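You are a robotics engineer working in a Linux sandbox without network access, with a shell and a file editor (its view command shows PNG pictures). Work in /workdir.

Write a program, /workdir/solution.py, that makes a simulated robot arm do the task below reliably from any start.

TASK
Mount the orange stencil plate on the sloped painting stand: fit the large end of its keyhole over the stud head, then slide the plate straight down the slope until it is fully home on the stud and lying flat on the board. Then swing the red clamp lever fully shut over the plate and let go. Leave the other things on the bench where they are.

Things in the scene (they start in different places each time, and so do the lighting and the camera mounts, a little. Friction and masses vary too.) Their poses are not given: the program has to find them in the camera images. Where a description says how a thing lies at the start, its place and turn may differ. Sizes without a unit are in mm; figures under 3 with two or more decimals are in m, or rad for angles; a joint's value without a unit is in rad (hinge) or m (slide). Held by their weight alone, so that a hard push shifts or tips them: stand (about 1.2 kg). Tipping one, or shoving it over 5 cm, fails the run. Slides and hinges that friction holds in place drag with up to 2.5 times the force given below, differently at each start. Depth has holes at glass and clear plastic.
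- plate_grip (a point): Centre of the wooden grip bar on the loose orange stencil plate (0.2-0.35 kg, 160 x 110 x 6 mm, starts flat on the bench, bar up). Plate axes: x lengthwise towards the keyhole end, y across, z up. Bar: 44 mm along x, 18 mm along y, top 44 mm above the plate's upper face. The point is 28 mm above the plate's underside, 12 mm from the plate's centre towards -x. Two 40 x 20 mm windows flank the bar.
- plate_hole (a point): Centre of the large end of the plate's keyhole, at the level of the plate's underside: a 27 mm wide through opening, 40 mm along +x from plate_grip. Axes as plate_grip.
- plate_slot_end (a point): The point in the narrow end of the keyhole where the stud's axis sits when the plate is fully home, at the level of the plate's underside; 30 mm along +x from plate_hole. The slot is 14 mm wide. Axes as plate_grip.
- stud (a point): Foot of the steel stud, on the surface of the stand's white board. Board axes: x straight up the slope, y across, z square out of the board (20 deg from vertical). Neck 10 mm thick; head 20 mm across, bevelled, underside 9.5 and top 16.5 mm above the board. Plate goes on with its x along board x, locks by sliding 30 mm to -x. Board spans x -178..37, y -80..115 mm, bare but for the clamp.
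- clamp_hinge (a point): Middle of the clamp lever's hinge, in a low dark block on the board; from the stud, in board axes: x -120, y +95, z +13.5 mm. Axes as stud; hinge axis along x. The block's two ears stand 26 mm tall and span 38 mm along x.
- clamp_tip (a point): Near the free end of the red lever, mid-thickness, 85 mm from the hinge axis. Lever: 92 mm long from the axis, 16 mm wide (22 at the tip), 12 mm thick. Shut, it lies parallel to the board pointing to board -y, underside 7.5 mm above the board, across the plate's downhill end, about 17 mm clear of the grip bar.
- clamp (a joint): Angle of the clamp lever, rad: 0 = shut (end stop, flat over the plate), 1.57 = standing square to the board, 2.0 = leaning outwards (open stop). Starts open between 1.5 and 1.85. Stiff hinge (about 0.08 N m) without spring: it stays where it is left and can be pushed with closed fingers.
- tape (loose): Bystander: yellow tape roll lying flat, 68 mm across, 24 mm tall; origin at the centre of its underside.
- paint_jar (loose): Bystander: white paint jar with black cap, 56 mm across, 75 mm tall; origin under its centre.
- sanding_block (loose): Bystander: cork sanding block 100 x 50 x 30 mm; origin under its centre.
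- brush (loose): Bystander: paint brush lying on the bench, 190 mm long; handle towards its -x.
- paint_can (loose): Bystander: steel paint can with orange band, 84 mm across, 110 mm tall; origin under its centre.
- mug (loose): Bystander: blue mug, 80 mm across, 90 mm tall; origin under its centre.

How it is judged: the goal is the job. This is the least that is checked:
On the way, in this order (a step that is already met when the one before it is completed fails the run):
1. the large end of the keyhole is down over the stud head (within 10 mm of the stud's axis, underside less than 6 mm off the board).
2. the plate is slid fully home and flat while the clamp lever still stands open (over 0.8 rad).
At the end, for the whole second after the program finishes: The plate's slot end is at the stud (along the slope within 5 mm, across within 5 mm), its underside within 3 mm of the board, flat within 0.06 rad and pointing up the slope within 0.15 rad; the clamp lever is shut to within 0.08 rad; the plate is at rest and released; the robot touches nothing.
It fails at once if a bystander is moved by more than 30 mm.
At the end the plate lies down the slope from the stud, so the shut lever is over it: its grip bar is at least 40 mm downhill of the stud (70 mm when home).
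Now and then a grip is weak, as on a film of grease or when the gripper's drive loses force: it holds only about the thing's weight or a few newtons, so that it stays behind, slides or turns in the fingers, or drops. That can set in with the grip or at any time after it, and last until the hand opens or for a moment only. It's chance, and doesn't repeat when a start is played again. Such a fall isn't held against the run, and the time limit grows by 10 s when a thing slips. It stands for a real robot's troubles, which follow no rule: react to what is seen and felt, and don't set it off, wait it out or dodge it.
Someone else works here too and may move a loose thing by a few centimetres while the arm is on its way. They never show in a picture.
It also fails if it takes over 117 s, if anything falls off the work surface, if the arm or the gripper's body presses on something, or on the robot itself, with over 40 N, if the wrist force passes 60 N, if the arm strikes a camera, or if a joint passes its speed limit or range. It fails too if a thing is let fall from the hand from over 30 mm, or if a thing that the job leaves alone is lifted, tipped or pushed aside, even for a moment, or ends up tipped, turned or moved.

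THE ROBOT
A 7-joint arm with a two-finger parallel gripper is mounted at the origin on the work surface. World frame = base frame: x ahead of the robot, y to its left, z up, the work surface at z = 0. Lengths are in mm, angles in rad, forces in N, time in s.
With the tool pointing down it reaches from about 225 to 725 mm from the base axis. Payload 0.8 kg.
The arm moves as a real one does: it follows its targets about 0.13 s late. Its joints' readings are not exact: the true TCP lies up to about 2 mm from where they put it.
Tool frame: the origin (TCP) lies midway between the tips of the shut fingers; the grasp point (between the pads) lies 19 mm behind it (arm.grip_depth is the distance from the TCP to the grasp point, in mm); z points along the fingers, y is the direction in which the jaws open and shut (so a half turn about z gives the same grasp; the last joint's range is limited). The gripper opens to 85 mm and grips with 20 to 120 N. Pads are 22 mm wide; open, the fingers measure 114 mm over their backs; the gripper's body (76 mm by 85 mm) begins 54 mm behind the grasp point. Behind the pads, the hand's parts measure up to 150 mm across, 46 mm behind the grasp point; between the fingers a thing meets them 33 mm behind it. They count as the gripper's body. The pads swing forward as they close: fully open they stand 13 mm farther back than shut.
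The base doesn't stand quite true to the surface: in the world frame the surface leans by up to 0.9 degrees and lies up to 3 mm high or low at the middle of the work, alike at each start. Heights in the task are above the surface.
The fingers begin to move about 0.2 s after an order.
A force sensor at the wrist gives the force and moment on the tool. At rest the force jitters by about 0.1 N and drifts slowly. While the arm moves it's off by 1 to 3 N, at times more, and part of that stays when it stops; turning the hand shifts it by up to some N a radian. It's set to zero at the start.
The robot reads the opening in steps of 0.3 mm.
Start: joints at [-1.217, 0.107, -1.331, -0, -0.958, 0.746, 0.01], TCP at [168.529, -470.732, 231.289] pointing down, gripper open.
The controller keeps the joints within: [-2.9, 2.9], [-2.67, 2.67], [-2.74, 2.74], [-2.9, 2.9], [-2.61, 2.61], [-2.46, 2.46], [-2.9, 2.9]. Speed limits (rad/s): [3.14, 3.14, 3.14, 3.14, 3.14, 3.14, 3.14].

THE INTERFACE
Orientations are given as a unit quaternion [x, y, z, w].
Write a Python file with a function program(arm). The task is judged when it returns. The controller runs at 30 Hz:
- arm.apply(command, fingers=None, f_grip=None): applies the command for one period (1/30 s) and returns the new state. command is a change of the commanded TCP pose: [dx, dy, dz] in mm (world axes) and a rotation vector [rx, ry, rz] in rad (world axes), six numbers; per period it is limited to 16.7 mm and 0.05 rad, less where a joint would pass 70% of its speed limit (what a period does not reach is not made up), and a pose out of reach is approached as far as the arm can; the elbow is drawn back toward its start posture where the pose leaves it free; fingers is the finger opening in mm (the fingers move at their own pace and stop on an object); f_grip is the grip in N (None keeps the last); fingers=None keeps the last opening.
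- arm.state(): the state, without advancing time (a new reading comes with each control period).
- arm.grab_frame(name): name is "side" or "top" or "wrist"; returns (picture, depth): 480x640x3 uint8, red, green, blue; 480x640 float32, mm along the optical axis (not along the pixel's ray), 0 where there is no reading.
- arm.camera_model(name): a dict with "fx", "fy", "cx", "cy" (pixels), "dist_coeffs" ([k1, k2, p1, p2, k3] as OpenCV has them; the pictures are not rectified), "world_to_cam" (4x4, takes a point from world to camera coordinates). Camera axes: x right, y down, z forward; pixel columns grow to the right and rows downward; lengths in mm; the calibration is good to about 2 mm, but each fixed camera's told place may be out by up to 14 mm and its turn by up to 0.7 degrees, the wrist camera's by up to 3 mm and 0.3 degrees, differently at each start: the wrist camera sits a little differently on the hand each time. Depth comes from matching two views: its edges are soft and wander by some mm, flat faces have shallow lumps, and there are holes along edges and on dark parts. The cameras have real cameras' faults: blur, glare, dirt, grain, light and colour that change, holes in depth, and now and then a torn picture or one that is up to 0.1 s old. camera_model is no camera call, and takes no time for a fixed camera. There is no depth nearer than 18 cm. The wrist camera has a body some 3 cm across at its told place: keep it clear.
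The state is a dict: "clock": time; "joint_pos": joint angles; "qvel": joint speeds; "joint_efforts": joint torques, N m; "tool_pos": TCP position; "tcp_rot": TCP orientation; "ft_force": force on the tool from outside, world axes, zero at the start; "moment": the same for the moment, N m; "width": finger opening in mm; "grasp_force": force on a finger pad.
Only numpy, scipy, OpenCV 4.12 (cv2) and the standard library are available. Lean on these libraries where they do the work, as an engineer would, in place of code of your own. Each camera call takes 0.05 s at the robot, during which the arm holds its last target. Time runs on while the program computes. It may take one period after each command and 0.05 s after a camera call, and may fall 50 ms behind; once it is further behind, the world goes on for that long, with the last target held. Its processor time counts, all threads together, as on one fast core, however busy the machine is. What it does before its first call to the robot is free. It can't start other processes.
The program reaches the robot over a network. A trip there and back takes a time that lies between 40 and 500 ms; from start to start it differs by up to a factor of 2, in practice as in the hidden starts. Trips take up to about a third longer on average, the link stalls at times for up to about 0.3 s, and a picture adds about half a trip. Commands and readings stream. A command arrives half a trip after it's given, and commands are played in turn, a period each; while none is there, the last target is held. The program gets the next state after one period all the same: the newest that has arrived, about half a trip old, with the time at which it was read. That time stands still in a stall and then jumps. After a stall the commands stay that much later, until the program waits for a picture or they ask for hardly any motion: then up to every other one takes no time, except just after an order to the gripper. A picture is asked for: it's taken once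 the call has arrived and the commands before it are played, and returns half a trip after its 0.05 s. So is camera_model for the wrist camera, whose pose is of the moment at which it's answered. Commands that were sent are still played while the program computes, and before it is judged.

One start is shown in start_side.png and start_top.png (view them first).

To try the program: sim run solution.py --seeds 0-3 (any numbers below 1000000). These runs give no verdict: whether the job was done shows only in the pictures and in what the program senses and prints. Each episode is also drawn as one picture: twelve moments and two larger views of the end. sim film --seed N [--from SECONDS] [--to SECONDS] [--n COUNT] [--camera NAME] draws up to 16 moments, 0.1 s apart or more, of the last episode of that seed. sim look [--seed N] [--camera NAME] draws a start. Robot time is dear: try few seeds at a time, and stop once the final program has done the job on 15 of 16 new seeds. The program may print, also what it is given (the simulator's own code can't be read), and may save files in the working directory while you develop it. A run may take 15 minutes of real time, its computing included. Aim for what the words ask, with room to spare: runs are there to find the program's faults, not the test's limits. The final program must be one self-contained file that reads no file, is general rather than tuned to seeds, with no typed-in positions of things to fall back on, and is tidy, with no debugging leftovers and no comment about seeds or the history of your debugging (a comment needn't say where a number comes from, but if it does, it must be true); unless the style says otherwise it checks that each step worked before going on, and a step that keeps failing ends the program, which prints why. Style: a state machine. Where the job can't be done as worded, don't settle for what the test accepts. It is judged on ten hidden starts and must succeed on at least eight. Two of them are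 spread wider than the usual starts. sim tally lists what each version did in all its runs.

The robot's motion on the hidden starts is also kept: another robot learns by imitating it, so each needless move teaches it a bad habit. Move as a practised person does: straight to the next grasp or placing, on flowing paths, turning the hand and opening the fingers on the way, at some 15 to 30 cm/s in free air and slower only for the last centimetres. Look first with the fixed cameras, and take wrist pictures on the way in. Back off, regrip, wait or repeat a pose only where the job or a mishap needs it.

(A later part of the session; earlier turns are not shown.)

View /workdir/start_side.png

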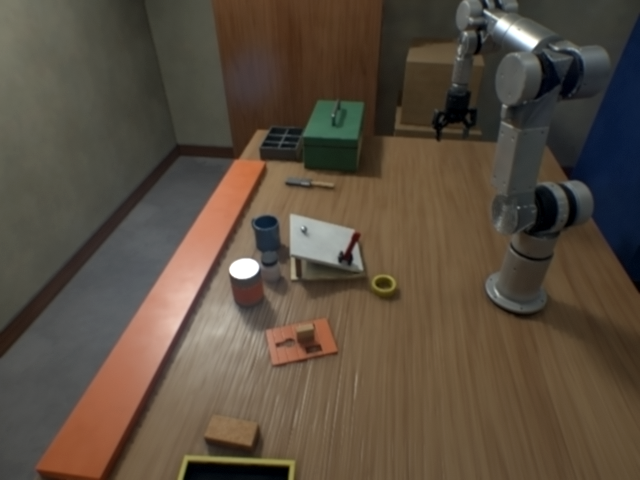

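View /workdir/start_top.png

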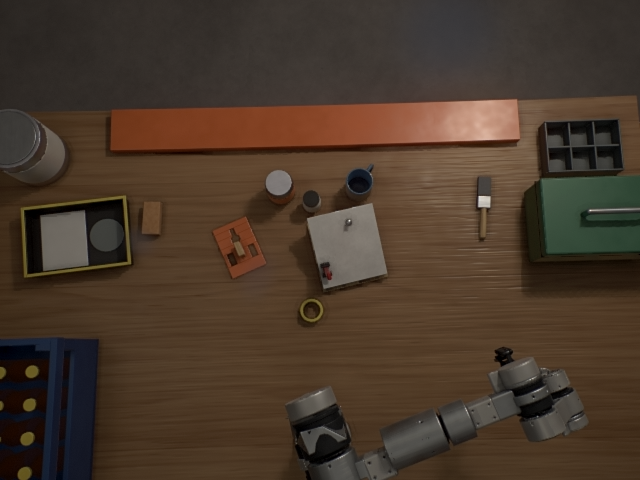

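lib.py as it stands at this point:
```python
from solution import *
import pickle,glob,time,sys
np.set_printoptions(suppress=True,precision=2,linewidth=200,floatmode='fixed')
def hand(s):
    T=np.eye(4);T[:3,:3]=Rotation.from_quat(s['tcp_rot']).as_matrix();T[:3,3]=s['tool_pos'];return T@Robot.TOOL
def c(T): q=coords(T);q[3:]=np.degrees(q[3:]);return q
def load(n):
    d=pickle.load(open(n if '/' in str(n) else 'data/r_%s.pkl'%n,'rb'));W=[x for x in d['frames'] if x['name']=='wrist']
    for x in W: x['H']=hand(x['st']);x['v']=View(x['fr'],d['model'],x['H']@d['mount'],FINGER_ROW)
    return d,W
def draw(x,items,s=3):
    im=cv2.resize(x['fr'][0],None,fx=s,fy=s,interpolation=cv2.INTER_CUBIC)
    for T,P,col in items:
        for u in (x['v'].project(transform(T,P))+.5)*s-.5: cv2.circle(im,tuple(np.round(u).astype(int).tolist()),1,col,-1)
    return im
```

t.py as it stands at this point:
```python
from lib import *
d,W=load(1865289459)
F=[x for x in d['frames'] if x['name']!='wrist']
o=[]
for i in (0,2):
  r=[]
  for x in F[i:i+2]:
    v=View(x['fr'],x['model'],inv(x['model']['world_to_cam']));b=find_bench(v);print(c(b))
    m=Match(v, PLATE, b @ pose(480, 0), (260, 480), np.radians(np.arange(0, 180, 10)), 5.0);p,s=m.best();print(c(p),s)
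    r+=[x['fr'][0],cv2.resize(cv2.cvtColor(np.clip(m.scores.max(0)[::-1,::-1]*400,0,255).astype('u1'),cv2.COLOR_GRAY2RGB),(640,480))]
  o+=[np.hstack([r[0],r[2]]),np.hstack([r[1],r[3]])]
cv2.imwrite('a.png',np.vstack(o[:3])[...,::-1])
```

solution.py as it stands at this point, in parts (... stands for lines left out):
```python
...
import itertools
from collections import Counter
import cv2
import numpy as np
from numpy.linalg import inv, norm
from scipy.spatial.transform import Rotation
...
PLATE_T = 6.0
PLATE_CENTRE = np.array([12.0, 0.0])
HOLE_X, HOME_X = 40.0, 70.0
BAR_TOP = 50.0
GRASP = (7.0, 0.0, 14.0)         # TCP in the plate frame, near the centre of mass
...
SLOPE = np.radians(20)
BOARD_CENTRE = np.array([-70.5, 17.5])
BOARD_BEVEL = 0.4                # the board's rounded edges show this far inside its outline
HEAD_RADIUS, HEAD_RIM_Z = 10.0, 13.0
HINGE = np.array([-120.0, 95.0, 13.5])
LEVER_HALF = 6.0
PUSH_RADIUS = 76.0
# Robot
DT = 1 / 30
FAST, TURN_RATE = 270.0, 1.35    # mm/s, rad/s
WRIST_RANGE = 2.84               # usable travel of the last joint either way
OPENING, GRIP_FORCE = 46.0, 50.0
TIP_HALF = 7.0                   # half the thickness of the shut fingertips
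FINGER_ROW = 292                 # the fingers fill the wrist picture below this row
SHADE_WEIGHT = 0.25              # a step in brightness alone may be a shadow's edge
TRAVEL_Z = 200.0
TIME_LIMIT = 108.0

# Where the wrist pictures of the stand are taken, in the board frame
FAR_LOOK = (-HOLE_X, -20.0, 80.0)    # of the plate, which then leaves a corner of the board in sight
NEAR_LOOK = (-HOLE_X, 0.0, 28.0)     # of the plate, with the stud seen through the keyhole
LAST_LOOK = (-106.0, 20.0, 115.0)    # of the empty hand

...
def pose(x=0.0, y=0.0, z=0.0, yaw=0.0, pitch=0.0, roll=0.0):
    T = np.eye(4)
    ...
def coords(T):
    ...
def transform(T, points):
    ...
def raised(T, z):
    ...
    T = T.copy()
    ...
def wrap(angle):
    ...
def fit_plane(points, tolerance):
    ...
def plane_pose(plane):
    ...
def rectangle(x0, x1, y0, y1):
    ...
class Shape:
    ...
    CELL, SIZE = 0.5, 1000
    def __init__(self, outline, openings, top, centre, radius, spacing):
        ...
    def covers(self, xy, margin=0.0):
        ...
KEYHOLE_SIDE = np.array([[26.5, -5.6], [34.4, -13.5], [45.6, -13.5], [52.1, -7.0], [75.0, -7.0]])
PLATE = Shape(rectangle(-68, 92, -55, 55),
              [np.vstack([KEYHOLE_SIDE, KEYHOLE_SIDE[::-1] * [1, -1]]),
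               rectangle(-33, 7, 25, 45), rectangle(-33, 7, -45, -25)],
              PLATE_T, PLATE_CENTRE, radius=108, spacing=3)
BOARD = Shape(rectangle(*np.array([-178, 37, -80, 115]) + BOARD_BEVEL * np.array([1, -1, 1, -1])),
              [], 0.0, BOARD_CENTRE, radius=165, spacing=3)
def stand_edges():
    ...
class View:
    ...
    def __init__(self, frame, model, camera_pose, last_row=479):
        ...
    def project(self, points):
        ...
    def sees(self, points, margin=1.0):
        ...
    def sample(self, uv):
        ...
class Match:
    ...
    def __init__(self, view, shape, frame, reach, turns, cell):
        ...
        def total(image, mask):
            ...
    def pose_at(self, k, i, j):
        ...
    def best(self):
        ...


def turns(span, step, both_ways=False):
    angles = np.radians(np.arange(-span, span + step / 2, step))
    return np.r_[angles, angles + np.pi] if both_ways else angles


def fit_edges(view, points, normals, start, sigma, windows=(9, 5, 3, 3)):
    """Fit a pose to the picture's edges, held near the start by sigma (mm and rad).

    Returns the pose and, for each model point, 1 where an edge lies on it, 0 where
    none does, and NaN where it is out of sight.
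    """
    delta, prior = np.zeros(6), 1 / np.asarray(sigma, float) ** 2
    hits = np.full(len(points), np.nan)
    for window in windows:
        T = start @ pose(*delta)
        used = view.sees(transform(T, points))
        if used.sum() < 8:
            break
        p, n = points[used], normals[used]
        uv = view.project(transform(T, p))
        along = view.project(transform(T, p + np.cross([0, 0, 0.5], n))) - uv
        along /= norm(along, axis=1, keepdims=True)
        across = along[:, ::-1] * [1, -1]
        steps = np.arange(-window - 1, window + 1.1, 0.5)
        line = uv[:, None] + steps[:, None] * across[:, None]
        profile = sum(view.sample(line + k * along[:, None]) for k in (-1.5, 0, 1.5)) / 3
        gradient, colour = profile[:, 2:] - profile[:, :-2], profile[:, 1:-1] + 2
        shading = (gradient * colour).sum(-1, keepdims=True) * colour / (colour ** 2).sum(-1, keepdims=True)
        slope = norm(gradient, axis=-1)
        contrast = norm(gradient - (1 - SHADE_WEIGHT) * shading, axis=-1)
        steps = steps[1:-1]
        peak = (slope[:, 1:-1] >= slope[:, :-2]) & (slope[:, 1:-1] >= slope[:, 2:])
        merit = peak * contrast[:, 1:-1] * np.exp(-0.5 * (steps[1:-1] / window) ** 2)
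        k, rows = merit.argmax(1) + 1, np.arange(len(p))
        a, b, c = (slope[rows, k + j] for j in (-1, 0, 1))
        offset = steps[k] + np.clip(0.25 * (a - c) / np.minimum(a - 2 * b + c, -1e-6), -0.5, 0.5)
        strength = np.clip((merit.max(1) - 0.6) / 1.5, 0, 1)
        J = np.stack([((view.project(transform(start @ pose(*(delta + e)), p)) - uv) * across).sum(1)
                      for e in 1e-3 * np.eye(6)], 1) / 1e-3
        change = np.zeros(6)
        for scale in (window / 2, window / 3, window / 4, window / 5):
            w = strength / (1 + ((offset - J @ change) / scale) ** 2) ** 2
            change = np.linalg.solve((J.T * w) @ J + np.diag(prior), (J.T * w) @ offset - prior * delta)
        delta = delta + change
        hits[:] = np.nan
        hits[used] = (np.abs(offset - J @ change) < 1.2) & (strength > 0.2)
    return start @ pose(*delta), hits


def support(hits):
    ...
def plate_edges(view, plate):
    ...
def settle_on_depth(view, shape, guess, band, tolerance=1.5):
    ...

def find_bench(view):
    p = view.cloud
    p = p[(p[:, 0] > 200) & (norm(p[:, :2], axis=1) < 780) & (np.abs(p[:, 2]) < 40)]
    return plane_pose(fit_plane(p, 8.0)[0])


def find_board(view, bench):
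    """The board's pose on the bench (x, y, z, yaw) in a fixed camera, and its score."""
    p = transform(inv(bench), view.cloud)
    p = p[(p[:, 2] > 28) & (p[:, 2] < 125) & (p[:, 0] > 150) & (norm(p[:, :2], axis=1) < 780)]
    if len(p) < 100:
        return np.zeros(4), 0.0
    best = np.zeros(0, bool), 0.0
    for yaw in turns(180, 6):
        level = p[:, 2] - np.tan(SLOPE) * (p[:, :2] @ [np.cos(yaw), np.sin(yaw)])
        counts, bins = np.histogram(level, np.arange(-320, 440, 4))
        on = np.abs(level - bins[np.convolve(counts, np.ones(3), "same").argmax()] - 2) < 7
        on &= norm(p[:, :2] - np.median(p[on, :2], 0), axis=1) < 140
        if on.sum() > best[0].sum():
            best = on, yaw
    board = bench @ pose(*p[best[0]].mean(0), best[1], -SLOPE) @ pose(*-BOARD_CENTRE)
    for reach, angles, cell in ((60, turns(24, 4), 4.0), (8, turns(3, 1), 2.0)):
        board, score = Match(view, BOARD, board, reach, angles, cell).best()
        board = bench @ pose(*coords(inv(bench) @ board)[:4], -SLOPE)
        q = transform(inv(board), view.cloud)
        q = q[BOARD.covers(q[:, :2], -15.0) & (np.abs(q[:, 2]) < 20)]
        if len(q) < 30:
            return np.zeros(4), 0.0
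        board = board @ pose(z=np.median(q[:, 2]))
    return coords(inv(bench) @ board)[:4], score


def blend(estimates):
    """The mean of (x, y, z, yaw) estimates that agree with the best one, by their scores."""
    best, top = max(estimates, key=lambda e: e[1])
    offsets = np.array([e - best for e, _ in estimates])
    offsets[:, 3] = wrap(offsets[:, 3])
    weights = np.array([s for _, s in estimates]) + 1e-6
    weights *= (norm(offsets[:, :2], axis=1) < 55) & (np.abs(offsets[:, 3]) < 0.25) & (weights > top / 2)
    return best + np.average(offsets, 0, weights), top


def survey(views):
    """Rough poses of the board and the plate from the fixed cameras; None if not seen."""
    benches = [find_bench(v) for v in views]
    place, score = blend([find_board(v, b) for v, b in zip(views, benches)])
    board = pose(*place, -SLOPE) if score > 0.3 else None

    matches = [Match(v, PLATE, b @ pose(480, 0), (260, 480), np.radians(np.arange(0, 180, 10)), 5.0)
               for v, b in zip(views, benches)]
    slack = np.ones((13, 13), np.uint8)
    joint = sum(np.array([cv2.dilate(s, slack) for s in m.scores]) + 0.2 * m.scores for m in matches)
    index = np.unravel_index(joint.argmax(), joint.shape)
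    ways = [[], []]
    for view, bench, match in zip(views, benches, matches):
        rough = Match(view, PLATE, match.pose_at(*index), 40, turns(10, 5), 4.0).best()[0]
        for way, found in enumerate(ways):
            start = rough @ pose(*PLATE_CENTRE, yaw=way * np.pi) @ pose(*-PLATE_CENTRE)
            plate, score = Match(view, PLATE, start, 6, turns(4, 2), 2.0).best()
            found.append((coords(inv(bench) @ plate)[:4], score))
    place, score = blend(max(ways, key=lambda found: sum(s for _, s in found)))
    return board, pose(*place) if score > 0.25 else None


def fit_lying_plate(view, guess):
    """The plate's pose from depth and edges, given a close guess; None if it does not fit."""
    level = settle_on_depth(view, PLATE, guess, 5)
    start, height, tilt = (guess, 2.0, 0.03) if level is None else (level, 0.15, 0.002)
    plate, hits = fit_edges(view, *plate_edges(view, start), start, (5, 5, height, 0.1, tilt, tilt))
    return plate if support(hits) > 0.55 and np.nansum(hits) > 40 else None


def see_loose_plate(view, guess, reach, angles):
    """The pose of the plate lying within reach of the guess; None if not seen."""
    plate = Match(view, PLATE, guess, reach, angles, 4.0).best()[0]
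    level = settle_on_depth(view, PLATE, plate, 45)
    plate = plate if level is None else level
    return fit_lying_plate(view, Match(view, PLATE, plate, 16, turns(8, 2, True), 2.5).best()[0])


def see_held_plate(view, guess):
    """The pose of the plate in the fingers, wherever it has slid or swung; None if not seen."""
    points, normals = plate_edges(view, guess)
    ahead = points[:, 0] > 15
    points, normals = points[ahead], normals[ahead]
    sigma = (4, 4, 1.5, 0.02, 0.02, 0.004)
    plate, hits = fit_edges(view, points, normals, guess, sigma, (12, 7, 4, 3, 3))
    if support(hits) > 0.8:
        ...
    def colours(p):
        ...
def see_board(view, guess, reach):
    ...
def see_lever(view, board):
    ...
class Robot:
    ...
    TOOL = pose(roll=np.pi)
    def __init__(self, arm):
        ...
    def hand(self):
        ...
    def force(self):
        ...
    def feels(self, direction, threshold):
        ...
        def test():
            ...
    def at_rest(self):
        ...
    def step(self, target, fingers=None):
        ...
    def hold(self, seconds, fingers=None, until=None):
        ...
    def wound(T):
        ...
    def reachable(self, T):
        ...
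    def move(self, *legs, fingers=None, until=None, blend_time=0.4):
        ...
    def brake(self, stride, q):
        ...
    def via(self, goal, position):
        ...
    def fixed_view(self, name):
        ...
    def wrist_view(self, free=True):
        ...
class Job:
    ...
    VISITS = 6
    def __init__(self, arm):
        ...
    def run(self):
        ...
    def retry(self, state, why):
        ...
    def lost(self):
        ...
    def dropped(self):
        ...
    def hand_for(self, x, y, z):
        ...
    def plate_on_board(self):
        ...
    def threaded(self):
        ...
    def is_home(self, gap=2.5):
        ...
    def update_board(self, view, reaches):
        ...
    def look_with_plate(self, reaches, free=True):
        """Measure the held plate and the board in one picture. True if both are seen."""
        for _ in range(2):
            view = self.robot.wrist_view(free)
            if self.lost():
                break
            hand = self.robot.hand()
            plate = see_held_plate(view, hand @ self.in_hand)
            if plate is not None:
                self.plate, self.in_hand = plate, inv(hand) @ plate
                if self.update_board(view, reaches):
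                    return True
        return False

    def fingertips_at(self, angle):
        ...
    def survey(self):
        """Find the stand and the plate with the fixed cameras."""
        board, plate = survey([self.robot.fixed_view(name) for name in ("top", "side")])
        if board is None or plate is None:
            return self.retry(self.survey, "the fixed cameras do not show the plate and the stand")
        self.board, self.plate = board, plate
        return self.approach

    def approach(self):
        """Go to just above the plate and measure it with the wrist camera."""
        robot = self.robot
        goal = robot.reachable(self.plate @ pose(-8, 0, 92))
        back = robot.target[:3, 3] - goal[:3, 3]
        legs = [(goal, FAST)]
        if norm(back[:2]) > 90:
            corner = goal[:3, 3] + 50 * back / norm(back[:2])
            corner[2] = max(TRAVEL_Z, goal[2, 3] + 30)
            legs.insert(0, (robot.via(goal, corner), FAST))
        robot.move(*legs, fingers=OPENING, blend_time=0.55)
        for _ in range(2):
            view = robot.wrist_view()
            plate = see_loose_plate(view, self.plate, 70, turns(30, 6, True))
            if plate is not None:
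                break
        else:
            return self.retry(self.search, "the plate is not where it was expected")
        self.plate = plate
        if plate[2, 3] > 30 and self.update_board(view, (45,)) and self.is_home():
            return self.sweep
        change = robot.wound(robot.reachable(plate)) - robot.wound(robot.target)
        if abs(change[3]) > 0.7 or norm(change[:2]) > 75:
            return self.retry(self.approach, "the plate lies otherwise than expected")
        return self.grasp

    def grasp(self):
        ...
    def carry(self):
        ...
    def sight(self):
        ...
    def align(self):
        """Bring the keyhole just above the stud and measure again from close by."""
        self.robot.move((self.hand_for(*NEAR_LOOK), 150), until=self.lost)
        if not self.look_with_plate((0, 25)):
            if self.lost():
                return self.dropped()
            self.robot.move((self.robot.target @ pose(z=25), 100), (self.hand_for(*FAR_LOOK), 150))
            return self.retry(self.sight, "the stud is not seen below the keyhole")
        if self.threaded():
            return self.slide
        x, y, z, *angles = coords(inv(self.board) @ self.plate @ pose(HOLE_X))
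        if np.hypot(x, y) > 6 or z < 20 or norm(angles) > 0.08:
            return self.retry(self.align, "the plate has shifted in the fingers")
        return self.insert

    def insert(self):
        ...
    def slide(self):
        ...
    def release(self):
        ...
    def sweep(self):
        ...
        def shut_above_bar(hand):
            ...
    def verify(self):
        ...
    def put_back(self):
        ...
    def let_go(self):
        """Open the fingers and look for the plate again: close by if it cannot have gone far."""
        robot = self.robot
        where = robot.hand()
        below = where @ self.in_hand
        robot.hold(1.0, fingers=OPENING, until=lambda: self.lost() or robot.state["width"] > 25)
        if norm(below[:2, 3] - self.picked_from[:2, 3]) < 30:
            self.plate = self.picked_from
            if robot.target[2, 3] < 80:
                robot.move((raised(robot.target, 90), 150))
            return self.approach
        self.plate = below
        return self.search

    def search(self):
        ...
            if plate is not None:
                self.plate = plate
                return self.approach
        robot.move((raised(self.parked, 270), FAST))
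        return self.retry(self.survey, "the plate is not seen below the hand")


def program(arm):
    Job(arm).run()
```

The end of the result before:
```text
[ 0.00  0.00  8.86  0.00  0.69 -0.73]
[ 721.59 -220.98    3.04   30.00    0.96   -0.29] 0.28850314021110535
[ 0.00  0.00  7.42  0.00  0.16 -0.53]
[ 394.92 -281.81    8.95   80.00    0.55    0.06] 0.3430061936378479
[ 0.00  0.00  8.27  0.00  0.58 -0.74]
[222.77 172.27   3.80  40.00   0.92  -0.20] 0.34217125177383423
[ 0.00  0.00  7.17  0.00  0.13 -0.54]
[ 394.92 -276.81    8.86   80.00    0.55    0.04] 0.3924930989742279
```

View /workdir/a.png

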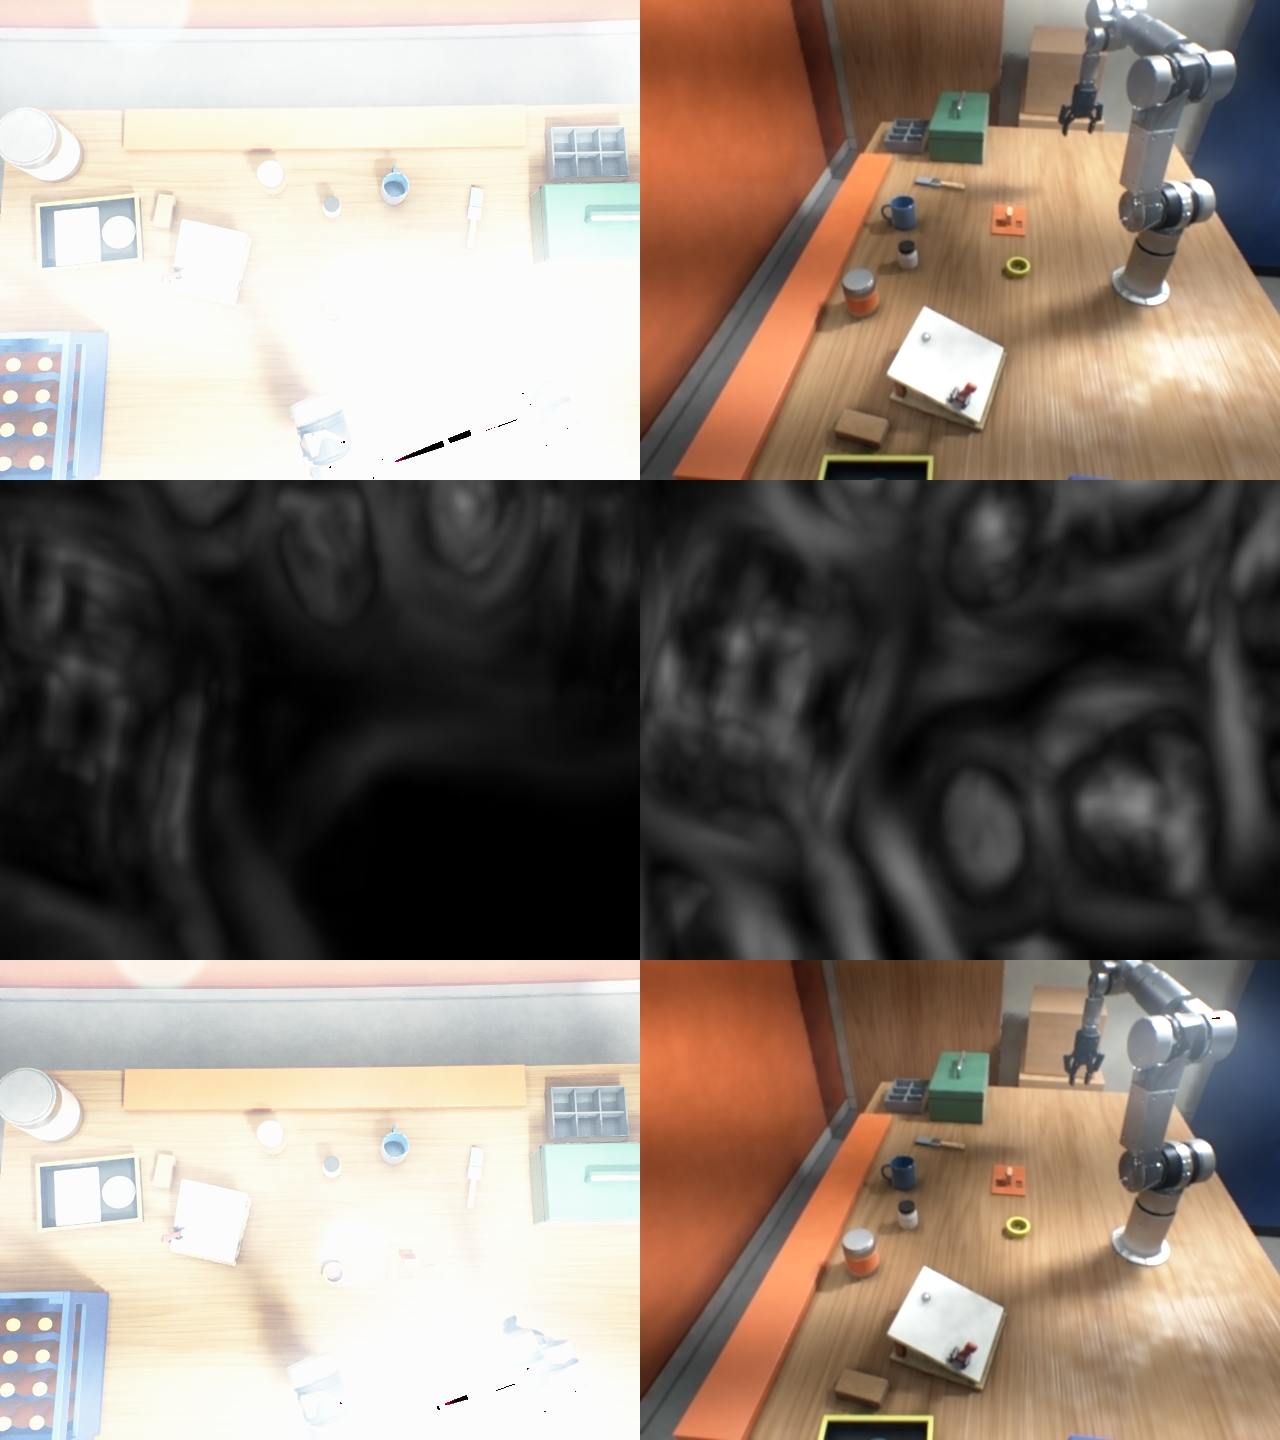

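```bash
cd /workdir; cat >> lib.py <<'E'
def starts():
    out=[]
    for f in sorted(glob.glob('data/p_*')):
        d=pickle.load(open(f,'rb'));out.append((f[-10:],[View(d[n][0],d[n][1],inv(d[n][1]['world_to_cam'])) for n in ('top','side')],None,None))
    for f in sorted(glob.glob('data/r_*')):
        d=pickle.load(open(f,'rb'));F=[x for x in d['frames'] if x['name']!='wrist']
        for i in range(0,len(F),2):
            W=[x for x in d['frames'] if x['name']=='wrist' and x['in_hand'] is not None]
            out.append((f[-14:],[View(x['fr'],x['model'],inv(x['model']['world_to_cam'])) for x in F[i:i+2]],d['log'][-1][3],W[0]['plate'] if W else None))
    return out
E
cat > t.py <<'E'
from lib import *
S=starts();rows=[]
for n,V,_,_ in [S[i] for i in (2,4,6)]+[s for s in S if '1865289459' in s[0]][:2]:
  r=[]
  for v in V:
    b=find_bench(v);p=transform(inv(b),v.cloud);k=(p[:,0]>150)&(p[:,0]<800)&(abs(p[:,1])<550)
    H=np.zeros((260,440,3),'u1')
    for q in p[k][np.argsort(p[k,2])]: cv2.circle(H,(int((550-q[1])/2.5),int((800-q[0])/2.5)),2,cv2.applyColorMap(np.uint8([[np.clip(q[2]*3+20,0,255)]]),cv2.COLORMAP_TURBO)[0,0,::-1].tolist(),-1)
    X,Y=np.meshgrid(np.arange(800,150,-2.5),np.arange(550,-550,-2.5),indexing='ij')
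    r+=[v.sample(v.project(transform(b,np.stack([X,Y,X*0+6],-1)))).astype('u1'),H]
  rows.append(np.hstack(r))
cv2.imwrite('a.png',np.vstack(rows)[...,::-1])
E
python3 t.py
```

View /workdir/a.png

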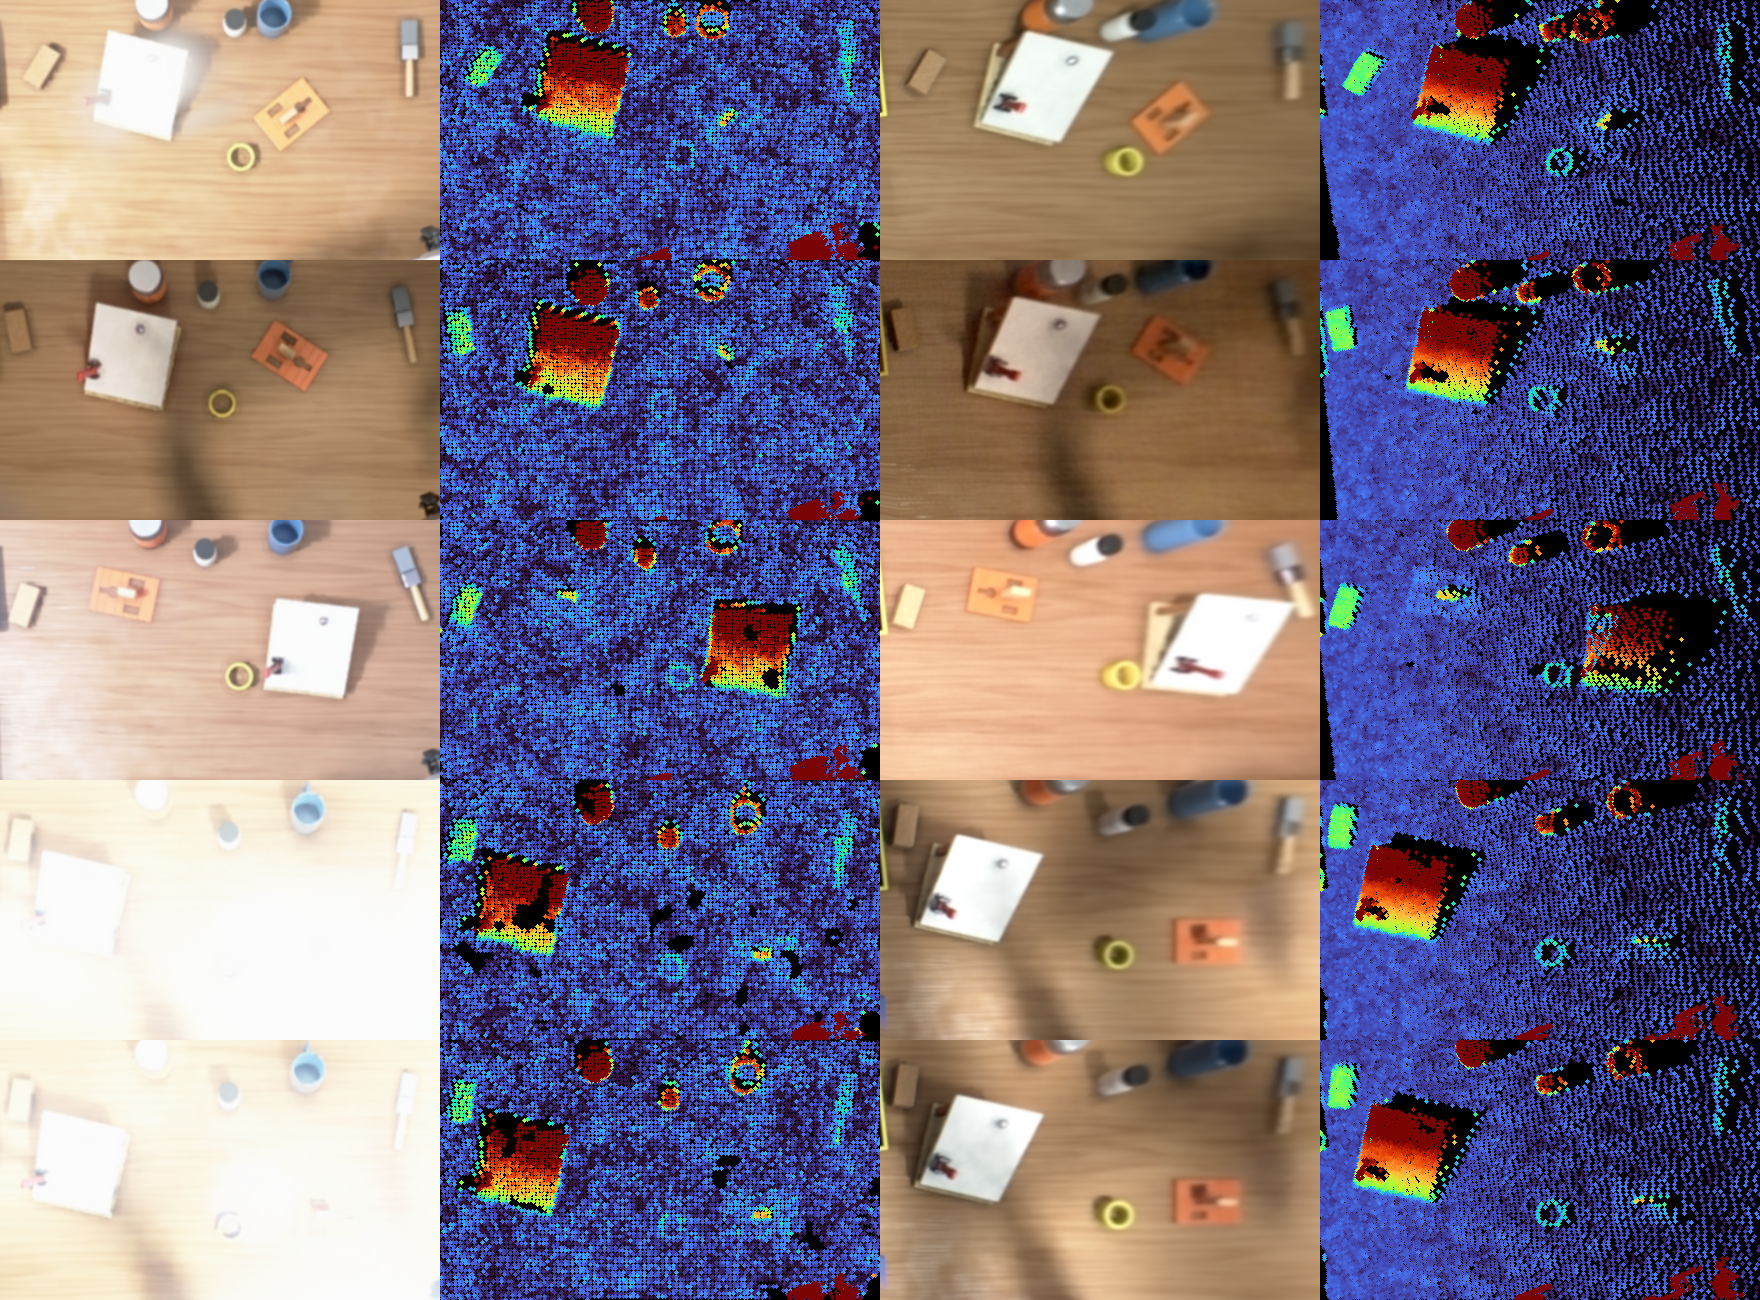

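```bash
cd /workdir; cat > t.py <<'E'
from lib import *
S=starts()
for n,V,_,_ in S:
  o=[]
  for v in V:
    b=find_bench(v)
    m=Match(v, PLATE, b @ pose(480, 0), (260, 480), np.radians(np.arange(0, 180, 10)), 5.0);p,s=m.best()
    p2,s2=Match(v,PLATE,p,30,turns(10,5,True),3.).best()
    o+=[c(p)[[0,1,3]],round(s,2),c(p2)[[0,1,3]],round(s2,2)]
  print(n,*o)
E
python3 t.py
```

```text
810077.pkl [619.89 298.18  80.00] 0.41 [617.63 325.95 -95.00] 0.75 [624.86 273.16  80.01] 0.39 [627.99 296.93 -94.99] 0.72
233742.pkl [589.24 225.77  50.00] 0.77 [586.54 224.18  45.00] 0.82 [589.29 240.74  49.99] 0.62 [588.15 245.68  44.99] 0.65
201297.pkl [ 529.72 -189.18  130.00] 0.35 [ 508.13 -168.13  -50.00] 0.7 [ 519.68 -179.19  130.00] 0.46 [ 497.36 -166.59  -50.00] 0.69
586491.pkl [ 639.08 -191.81  100.00] 0.73 [ 639.08 -191.81  100.00] 0.72 [ 644.06 -181.81  100.00] 0.6 [ 644.06 -181.81  100.00] 0.59
807087.pkl [ 556.00 -185.38   60.00] 0.48 [ 568.88 -165.16 -125.00] 0.73 [ 564.27 -174.19   50.00] 0.46 [ 567.40 -176.75   55.00] 0.46
345073.pkl [ 500.73 -144.07   20.00] 0.47 [ 522.25 -133.05 -160.00] 0.76 [ 500.71 -119.09   20.00] 0.38 [ 523.27 -110.89 -160.00] 0.53
543647.pkl [614.89 228.17  80.00] 0.64 [611.94 228.69  80.00] 0.65 [609.91 233.18  80.00] 0.75 [612.87 232.66  80.00] 0.78
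872000.pkl [491.63 343.97  30.00] 0.73 [492.19 343.09  35.00] 0.73 [491.59 358.98  30.00] 0.67 [489.55 356.59  35.00] 0.68
1117602789.pkl [ 555.99 -185.38   60.00] 0.48 [ 568.87 -165.16 -125.00] 0.76 [ 564.27 -174.19   50.00] 0.45 [ 567.40 -176.75   55.00] 0.46
1122923538.pkl [614.90 228.17  80.00] 0.74 [611.95 228.69  80.00] 0.76 [609.91 233.18  80.00] 0.75 [612.87 232.66  80.00] 0.78
1123330136.pkl [ 500.73 -144.07   20.00] 0.48 [ 522.26 -133.05 -160.00] 0.77 [ 500.71 -119.09   20.00] 0.36 [ 523.26 -110.89 -160.00] 0.52
1128035013.pkl [589.25 225.76  50.00] 0.7 [586.55 224.17  45.00] 0.75 [589.29 240.74  49.99] 0.63 [588.15 245.68  44.99] 0.65
1302427984.pkl [491.62 343.98  30.00] 0.73 [492.19 343.09  35.00] 0.74 [491.58 358.98  30.00] 0.67 [489.55 356.59  35.00] 0.68
1459060670.pkl [ 594.29 -139.18   50.00] 0.44 [ 610.49 -121.50 -135.00] 0.77 [ 584.29 -144.17   50.00] 0.48 [ 602.78 -128.42 -135.00] 0.56
1587350822.pkl [564.71 235.79 130.00] 0.39 [567.01 237.72 130.00] 0.41 [549.68 245.81 130.00] 0.7 [551.61 243.51 130.00] 0.71
1690260290.pkl [ 577.88 -301.28   70.00] 0.41 [ 586.09 -278.72 -110.00] 0.73 [ 577.88 -286.27   70.00] 0.42 [ 589.71 -268.28 -105.00] 0.61
1690260290.pkl [289.98 250.00  -0.00] 0.61 [290.02 251.95   5.00] 0.65 [289.98 260.00   0.00] 0.66 [290.02 261.95   5.00] 0.67
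1865289459.pkl [ 721.59 -220.98   30.00] 0.29 [ 732.27 -197.49 -150.00] 0.29 [ 394.92 -281.81   80.00] 0.34 [ 397.01 -257.99  -90.00] 0.66
1865289459.pkl [222.77 172.27  40.00] 0.34 [ 221.48  173.74 -145.00] 0.39 [ 394.92 -276.81   80.00] 0.39 [ 396.48 -255.94  -90.00] 0.66
1865289459.pkl [423.21 205.88 160.00] 0.3 [422.50 204.05 165.00] 0.3 [588.26 330.88 160.00] 0.37 [588.26 330.88 160.00] 0.37
1865289459.pkl [ 430.21 -427.05   10.00] 0.35 [ 430.44 -428.07   15.00] 0.35 [588.26 335.88 160.00] 0.41 [564.68 341.27 -20.00] 0.42
_853639178.pkl [ 639.08 -191.81  100.00] 0.73 [ 639.08 -191.81  100.00] 0.72 [ 644.06 -181.81  100.00] 0.6 [ 644.06 -181.81  100.00] 0.59
_854843449.pkl [619.89 298.18  80.00] 0.41 [617.63 325.95 -95.00] 0.75 [624.86 273.16  80.01] 0.39 [627.99 296.93 -94.99] 0.72
_862956224.pkl [ 529.72 -189.18  130.00] 0.35 [ 508.13 -168.13  -50.00] 0.7 [ 519.68 -179.19  130.00] 0.46 [ 497.36 -166.59  -50.00] 0.69
```

```bash
cd /workdir; python3 - <<'E'
s=open('solution.py').read()
def rep(a,b):
    global s
    assert s.count(a)==1,(s.count(a),a)
    s=s.replace(a,b)
def between(a,b,new):
    global s
    i=s.index(a);j=s.index(b,i);s=s[:i]+new+s[j:]
rep("SHADE_WEIGHT = 0.25 ","SHADE_WEIGHT = 0.4  ")
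rep('''def fit_edges(''','''FULL_TURN = np.radians(np.arange(0, 360, 12))


def fit_edges(''')
between("def find_board(","def fit_lying_plate",'''def find_board(view, bench):
    """The board's place on the bench (x, y, z, yaw) in a fixed camera, and its score."""
    p = transform(inv(bench), view.cloud)
    p = p[(p[:, 2] > 28) & (p[:, 2] < 125) & (p[:, 0] > 150) & (norm(p[:, :2], axis=1) < 780)]
    if len(p) < 100:
        return np.zeros(4), 0.0
    face, heading = p[:0], 0.0
    for yaw in turns(180, 4):
        level = p[:, 2] - np.tan(SLOPE) * (p[:, :2] @ [np.cos(yaw), np.sin(yaw)])
        counts, bins = np.histogram(level, np.arange(-320, 440, 4))
        on = p[np.abs(level - bins[np.convolve(counts, np.ones(3), "same").argmax()] - 2) < 7]
        on = on[norm(on[:, :2] - np.median(on[:, :2], 0), axis=1) < 150]
        if len(on) > len(face):
            face, heading = on, yaw
    if len(face) < 100:
        return np.zeros(4), 0.0
    slope = pose(yaw=heading, pitch=-SLOPE)
    middle = np.percentile(transform(inv(slope), face), [2, 98], 0).mean(0)
    by_depth = slope @ pose(*middle) @ pose(*-BOARD_CENTRE)

    board = by_depth
    for reach, angles, cell in ((40, turns(16, 4), 4.0), (8, turns(3, 1), 2.5)):
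        found, score = Match(view, BOARD, bench @ board, reach, angles, cell).best()
        board = pose(*coords(inv(bench) @ found)[:4], -SLOPE)
        board = board @ pose(z=np.median(transform(inv(board), face)[:, 2]))
    return (coords(board)[:4], score) if score > 0.5 else (coords(by_depth)[:4], 0.4)


def lone_bumps(view, match):
    """Over a match's places: how much of what stands up nearby is a bump like the bar."""
    p = transform(inv(match.frame), view.cloud)
    cell = match.xs[1] - match.xs[0]
    bins = [np.r_[a, a[-1] + cell] - cell / 2 for a in (match.xs, match.ys)]

    def count(low, high, radius):
        on = (p[:, 2] > low) & (p[:, 2] < high)
        disc = cv2.getStructuringElement(cv2.MORPH_ELLIPSE, (2 * round(radius / cell) + 1,) * 2)
        return cv2.filter2D(np.histogram2d(*p[on, :2].T, bins)[0], -1, disc.astype(float))

    return count(26, BAR_TOP + 8, 25) / (count(22, 150, 55) + 5 * count(BAR_TOP + 12, 150, 55) + 2)


def find_plate(views, benches):
    """The plate's place on the bench (x, y, z, yaw) and its score, for each fixed camera."""
    matches = [Match(v, PLATE, b @ pose(470, 0), (270, 490), FULL_TURN, 6.0) for v, b in zip(views, benches)]
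    bumps = [lone_bumps(v, m) for v, m in zip(views, matches)]
    evidence = [m.scores + 0.4 * b for m, b in zip(matches, bumps)]
    slack = np.ones((11, 11), np.uint8)      # the two cameras disagree by some centimetres
    joint = sum(np.array([cv2.dilate(e, slack) for e in layers]) + 0.2 * layers for layers in evidence)
    index = np.unravel_index(joint.argmax(), joint.shape)
    found = []
    for view, bench, match, bump in zip(views, benches, matches, bumps):
        plate = Match(view, PLATE, match.pose_at(*index), 36, turns(12, 6), 4.0).best()[0]
        plate, score = Match(view, PLATE, plate, 6, turns(4, 2), 2.0).best()
        found.append((coords(inv(bench) @ plate)[:4], score + 0.2 * cv2.dilate(bump, slack)[index[1:]]))
    return found


def blend(estimates):
    """The mean of (x, y, z, yaw) estimates that agree with the best one, by their scores."""
    best, top = max(estimates, key=lambda e: e[1])
    offsets = np.array([e - best for e, _ in estimates])
    offsets[:, 3] = wrap(offsets[:, 3])
    weights = np.array([s for _, s in estimates]) + 1e-6
    weights *= (norm(offsets[:, :2], axis=1) < 55) & (np.abs(offsets[:, 3]) < 0.25) & (weights > 0.65 * top)
    return best + np.average(offsets, 0, weights), top


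def survey_bench(views):
    """Rough poses of the board and the plate from the fixed cameras; None if not seen."""
    benches = [find_bench(v) for v in views]
    board, board_score = blend([find_board(v, b) for v, b in zip(views, benches)])
    plate, plate_score = blend(find_plate(views, benches))
    return pose(*board, -SLOPE) if board_score > 0 else None, pose(*plate) if plate_score > 0.48 else None


''')
between("        board, plate = survey([","    def approach",'''        board, plate = survey_bench([self.robot.fixed_view(name) for name in ("top", "side")])
        if self.in_hand is None:
            self.board = board
        if self.board is None or plate is None:
            if norm(self.robot.target[:3, 3] - self.parked[:3, 3]) > 100:
                self.robot.move((raised(self.parked, SEARCH_Z), FAST))
            return self.retry(self.survey, "the fixed cameras do not show the plate and the stand")
        self.plate = plate
        return self.approach

''')
rep('''        for _ in range(2):
            view = robot.wrist_view()
            plate = see_loose_plate(view, self.plate, 70, turns(30, 6, True))''','''        for reach, angles in ((70, turns(30, 6, True)), (100, FULL_TURN)):
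            view = robot.wrist_view()
            plate = see_loose_plate(view, self.plate, reach, angles)''')
between('''        if norm(below[:2, 3] - self.picked_from''',"def program(",'''        x, y, z = transform(inv(self.board), below[:3, 3])
        if norm(below[:2, 3] - self.picked_from[:2, 3]) < 30:
            self.plate = self.picked_from
        elif abs(x + 55) < 25 and abs(y) < 10 and z < 40:
            self.plate = self.board @ pose(x)
        else:
            self.plate = self.board @ pose(-95) if np.hypot(x + 70, y) < 120 else below
            return self.search
        clearance = 80 - transform(inv(self.plate), robot.target[:3, 3])[2]
        if clearance > 0:
            robot.move((robot.target @ pose(z=clearance), 150), fingers=OPENING)
        return self.approach

    def search(self):
        """Look down from higher up for the plate, on the bench or on the board."""
        robot = self.robot
        x, y, _, yaw, _, _ = coords(self.plate)
        goal = robot.reachable(pose(x, y, 0, yaw) @ pose(-25, 0, SEARCH_Z))
        robot.move((raised(robot.target, max(robot.target[2, 3] + 20, TRAVEL_Z)), 200), (goal, 200),
                   fingers=OPENING)
        view = robot.wrist_view()
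        for guess, reach in ((pose(x, y, 0, yaw), 220), (self.board @ pose(-100, 15), 130)):
            plate = see_loose_plate(view, guess, reach, FULL_TURN)
            if plate is not None:
                self.plate = plate
                return self.approach
        return self.retry(self.survey, "the plate is not seen below the hand")


''')
rep('''        where = robot.hand()
        below = where @ self.in_hand
''','''        below = robot.hand() @ self.in_hand
''')
rep("TRAVEL_Z = 200.0\n","TRAVEL_Z, SEARCH_Z = 200.0, 270.0\n")
rep('''        self.robot.move((self.hand_for(*NEAR_LOOK), 150), until=self.lost)
''','''        if self.robot.move((self.hand_for(*NEAR_LOOK), 150), until=self.lost):
            return self.dropped()
''')
open('solution.py','w').write(s)
E
cat > t.py <<'E'
from lib import *
import solution as S_
ob=S_.blend;L=[]
def bl(e): L.append(e);return ob(e)
S_.blend=bl
for n,V,B,P in starts():
    L.clear();t=time.process_time();b,p=survey_bench(V);t=time.process_time()-t
    print(n,[round(s,2) for e in L for _,s in e],'board err',None if B is None else (c(b)-c(B))[:4],'plate',None if p is None else c(p)[[0,1,3]],None if P is None or p is None else (c(p)-c(P))[[0,1,3]],'%.2f'%t)
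E
python3 t.py
```

```text
810077.pkl [0.89, 0.75, np.float64(0.93), np.float64(0.88)] board err None plate [623.02 312.26 -92.00] None 0.86
233742.pkl [0.89, 0.75, np.float64(0.95), np.float64(0.82)] board err None plate [587.87 233.87  46.00] None 0.85
201297.pkl [0.78, 0.85, np.float64(0.86), np.float64(0.85)] board err None plate [ 502.24 -166.69  -51.00] None 0.81
586491.pkl [0.9, 0.88, np.float64(0.89), np.float64(0.73)] board err None plate [ 639.99 -188.24   98.00] None 0.90
807087.pkl [0.89, 0.83, np.float64(0.87), np.float64(0.59)] board err None plate [ 572.76 -163.59 -122.39] None 0.78
345073.pkl [0.92, 0.79, np.float64(0.92), np.float64(0.7)] board err None plate [ 522.69 -124.29 -158.86] None 0.85
543647.pkl [0.9, 0.78, np.float64(0.83), np.float64(0.94)] board err None plate [612.36 232.29  79.06] None 0.88
872000.pkl [0.89, 0.8, np.float64(0.91), np.float64(0.85)] board err None plate [490.27 350.19  32.00] None 0.94
1117602789.pkl [0.9, 0.82, np.float64(0.9), np.float64(0.56)] board err [-5.15 -2.33  1.32 -0.72] plate [ 568.07 -163.67 -124.00] [-13.77   3.10  -1.91] 0.87
1122923538.pkl [0.91, 0.79, np.float64(0.94), np.float64(0.94)] board err [-0.77  1.59 -4.44  0.02] plate [611.92 231.23  78.00] [ 0.32  0.75 -1.01] 0.96
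1123330136.pkl [0.92, 0.79, np.float64(0.92), np.float64(0.67)] board err [ 0.72 -1.01 -3.20 -0.12] plate [ 522.69 -124.45 -158.84] [-2.60  0.67 -0.43] 0.94
1128035013.pkl [0.9, 0.75, np.float64(0.9), np.float64(0.83)] board err [ 3.00 -3.14 -4.68  0.12] plate [587.88 234.23  46.00] [ 14.97 -24.17  -1.06] 0.93
1302427984.pkl [0.89, 0.8, np.float64(0.9), np.float64(0.84)] board err [-2.43  1.57 -3.95  0.14] plate [490.27 350.20  32.00] [ 3.91  4.08 -0.43] 0.80
1459060670.pkl [0.89, 0.85, np.float64(0.94), np.float64(0.72)] board err [  0.74 -13.81   1.25   0.29] plate [ 607.19 -123.65 -132.00] [-15.40 -21.50   0.37] 0.88
1587350822.pkl [0.88, 0.75, np.float64(0.56), np.float64(0.88)] board err [13.49  8.50 -5.63 -0.46] plate [550.71 243.05 130.00] [19.03 21.43  0.58] 0.95
1690260290.pkl [0.9, 0.78, np.float64(0.9), np.float64(0.71)] board err [-1.30  6.17  1.45 -0.64] plate [ 587.40 -273.93 -108.00] [-6.94 12.35 -0.91] 0.97
1690260290.pkl [0.91, 0.78, np.float64(0.82), np.float64(0.82)] board err [-0.97  6.99  1.77 -0.76] plate [290.01 256.49   3.00] [-304.33  542.76  110.09] 0.92
1865289459.pkl [0.4, 0.9, np.float64(0.17), np.float64(0.79)] board err [15.08 -1.97  2.88  0.00] plate [ 395.16 -257.96  -90.00] [18.00 -5.04  0.02] 1.00
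1865289459.pkl [0.76, 0.89, np.float64(0.29), np.float64(0.79)] board err [ 0.25 -2.66  3.09  0.00] plate [ 396.40 -255.56  -90.00] [19.23 -2.64  0.02] 0.91
1865289459.pkl [0.84, 0.9, np.float64(0.19), np.float64(0.67)] board err [-0.98 -1.43  3.16  0.13] plate [ 396.86 -258.37  -90.00] [19.70 -5.45  0.02] 0.92
1865289459.pkl [0.86, 0.89, np.float64(0.38), np.float64(0.6)] board err [-0.19 -1.52  3.68  0.13] plate [ 397.16 -257.96  -90.00] [20.00 -5.04  0.02] 0.85
_853639178.pkl [0.9, 0.88, np.float64(0.89), np.float64(0.73)] board err [18.63  4.58  2.25  0.45] plate [ 639.99 -188.24   98.00] [-1.37 21.42 -0.53] 0.98
_854843449.pkl [0.89, 0.75, np.float64(0.93), np.float64(0.88)] board err [-4.32 14.76 -2.33 -0.61] plate [623.02 312.26 -92.00] [-13.45  10.61   0.53] 0.93
_862956224.pkl [0.78, 0.85, np.float64(0.86), np.float64(0.85)] board err [ 1.02  0.12 -0.44 -1.00] plate [ 502.24 -166.69  -51.00] [ 1.43  2.52 -0.91] 0.90
```

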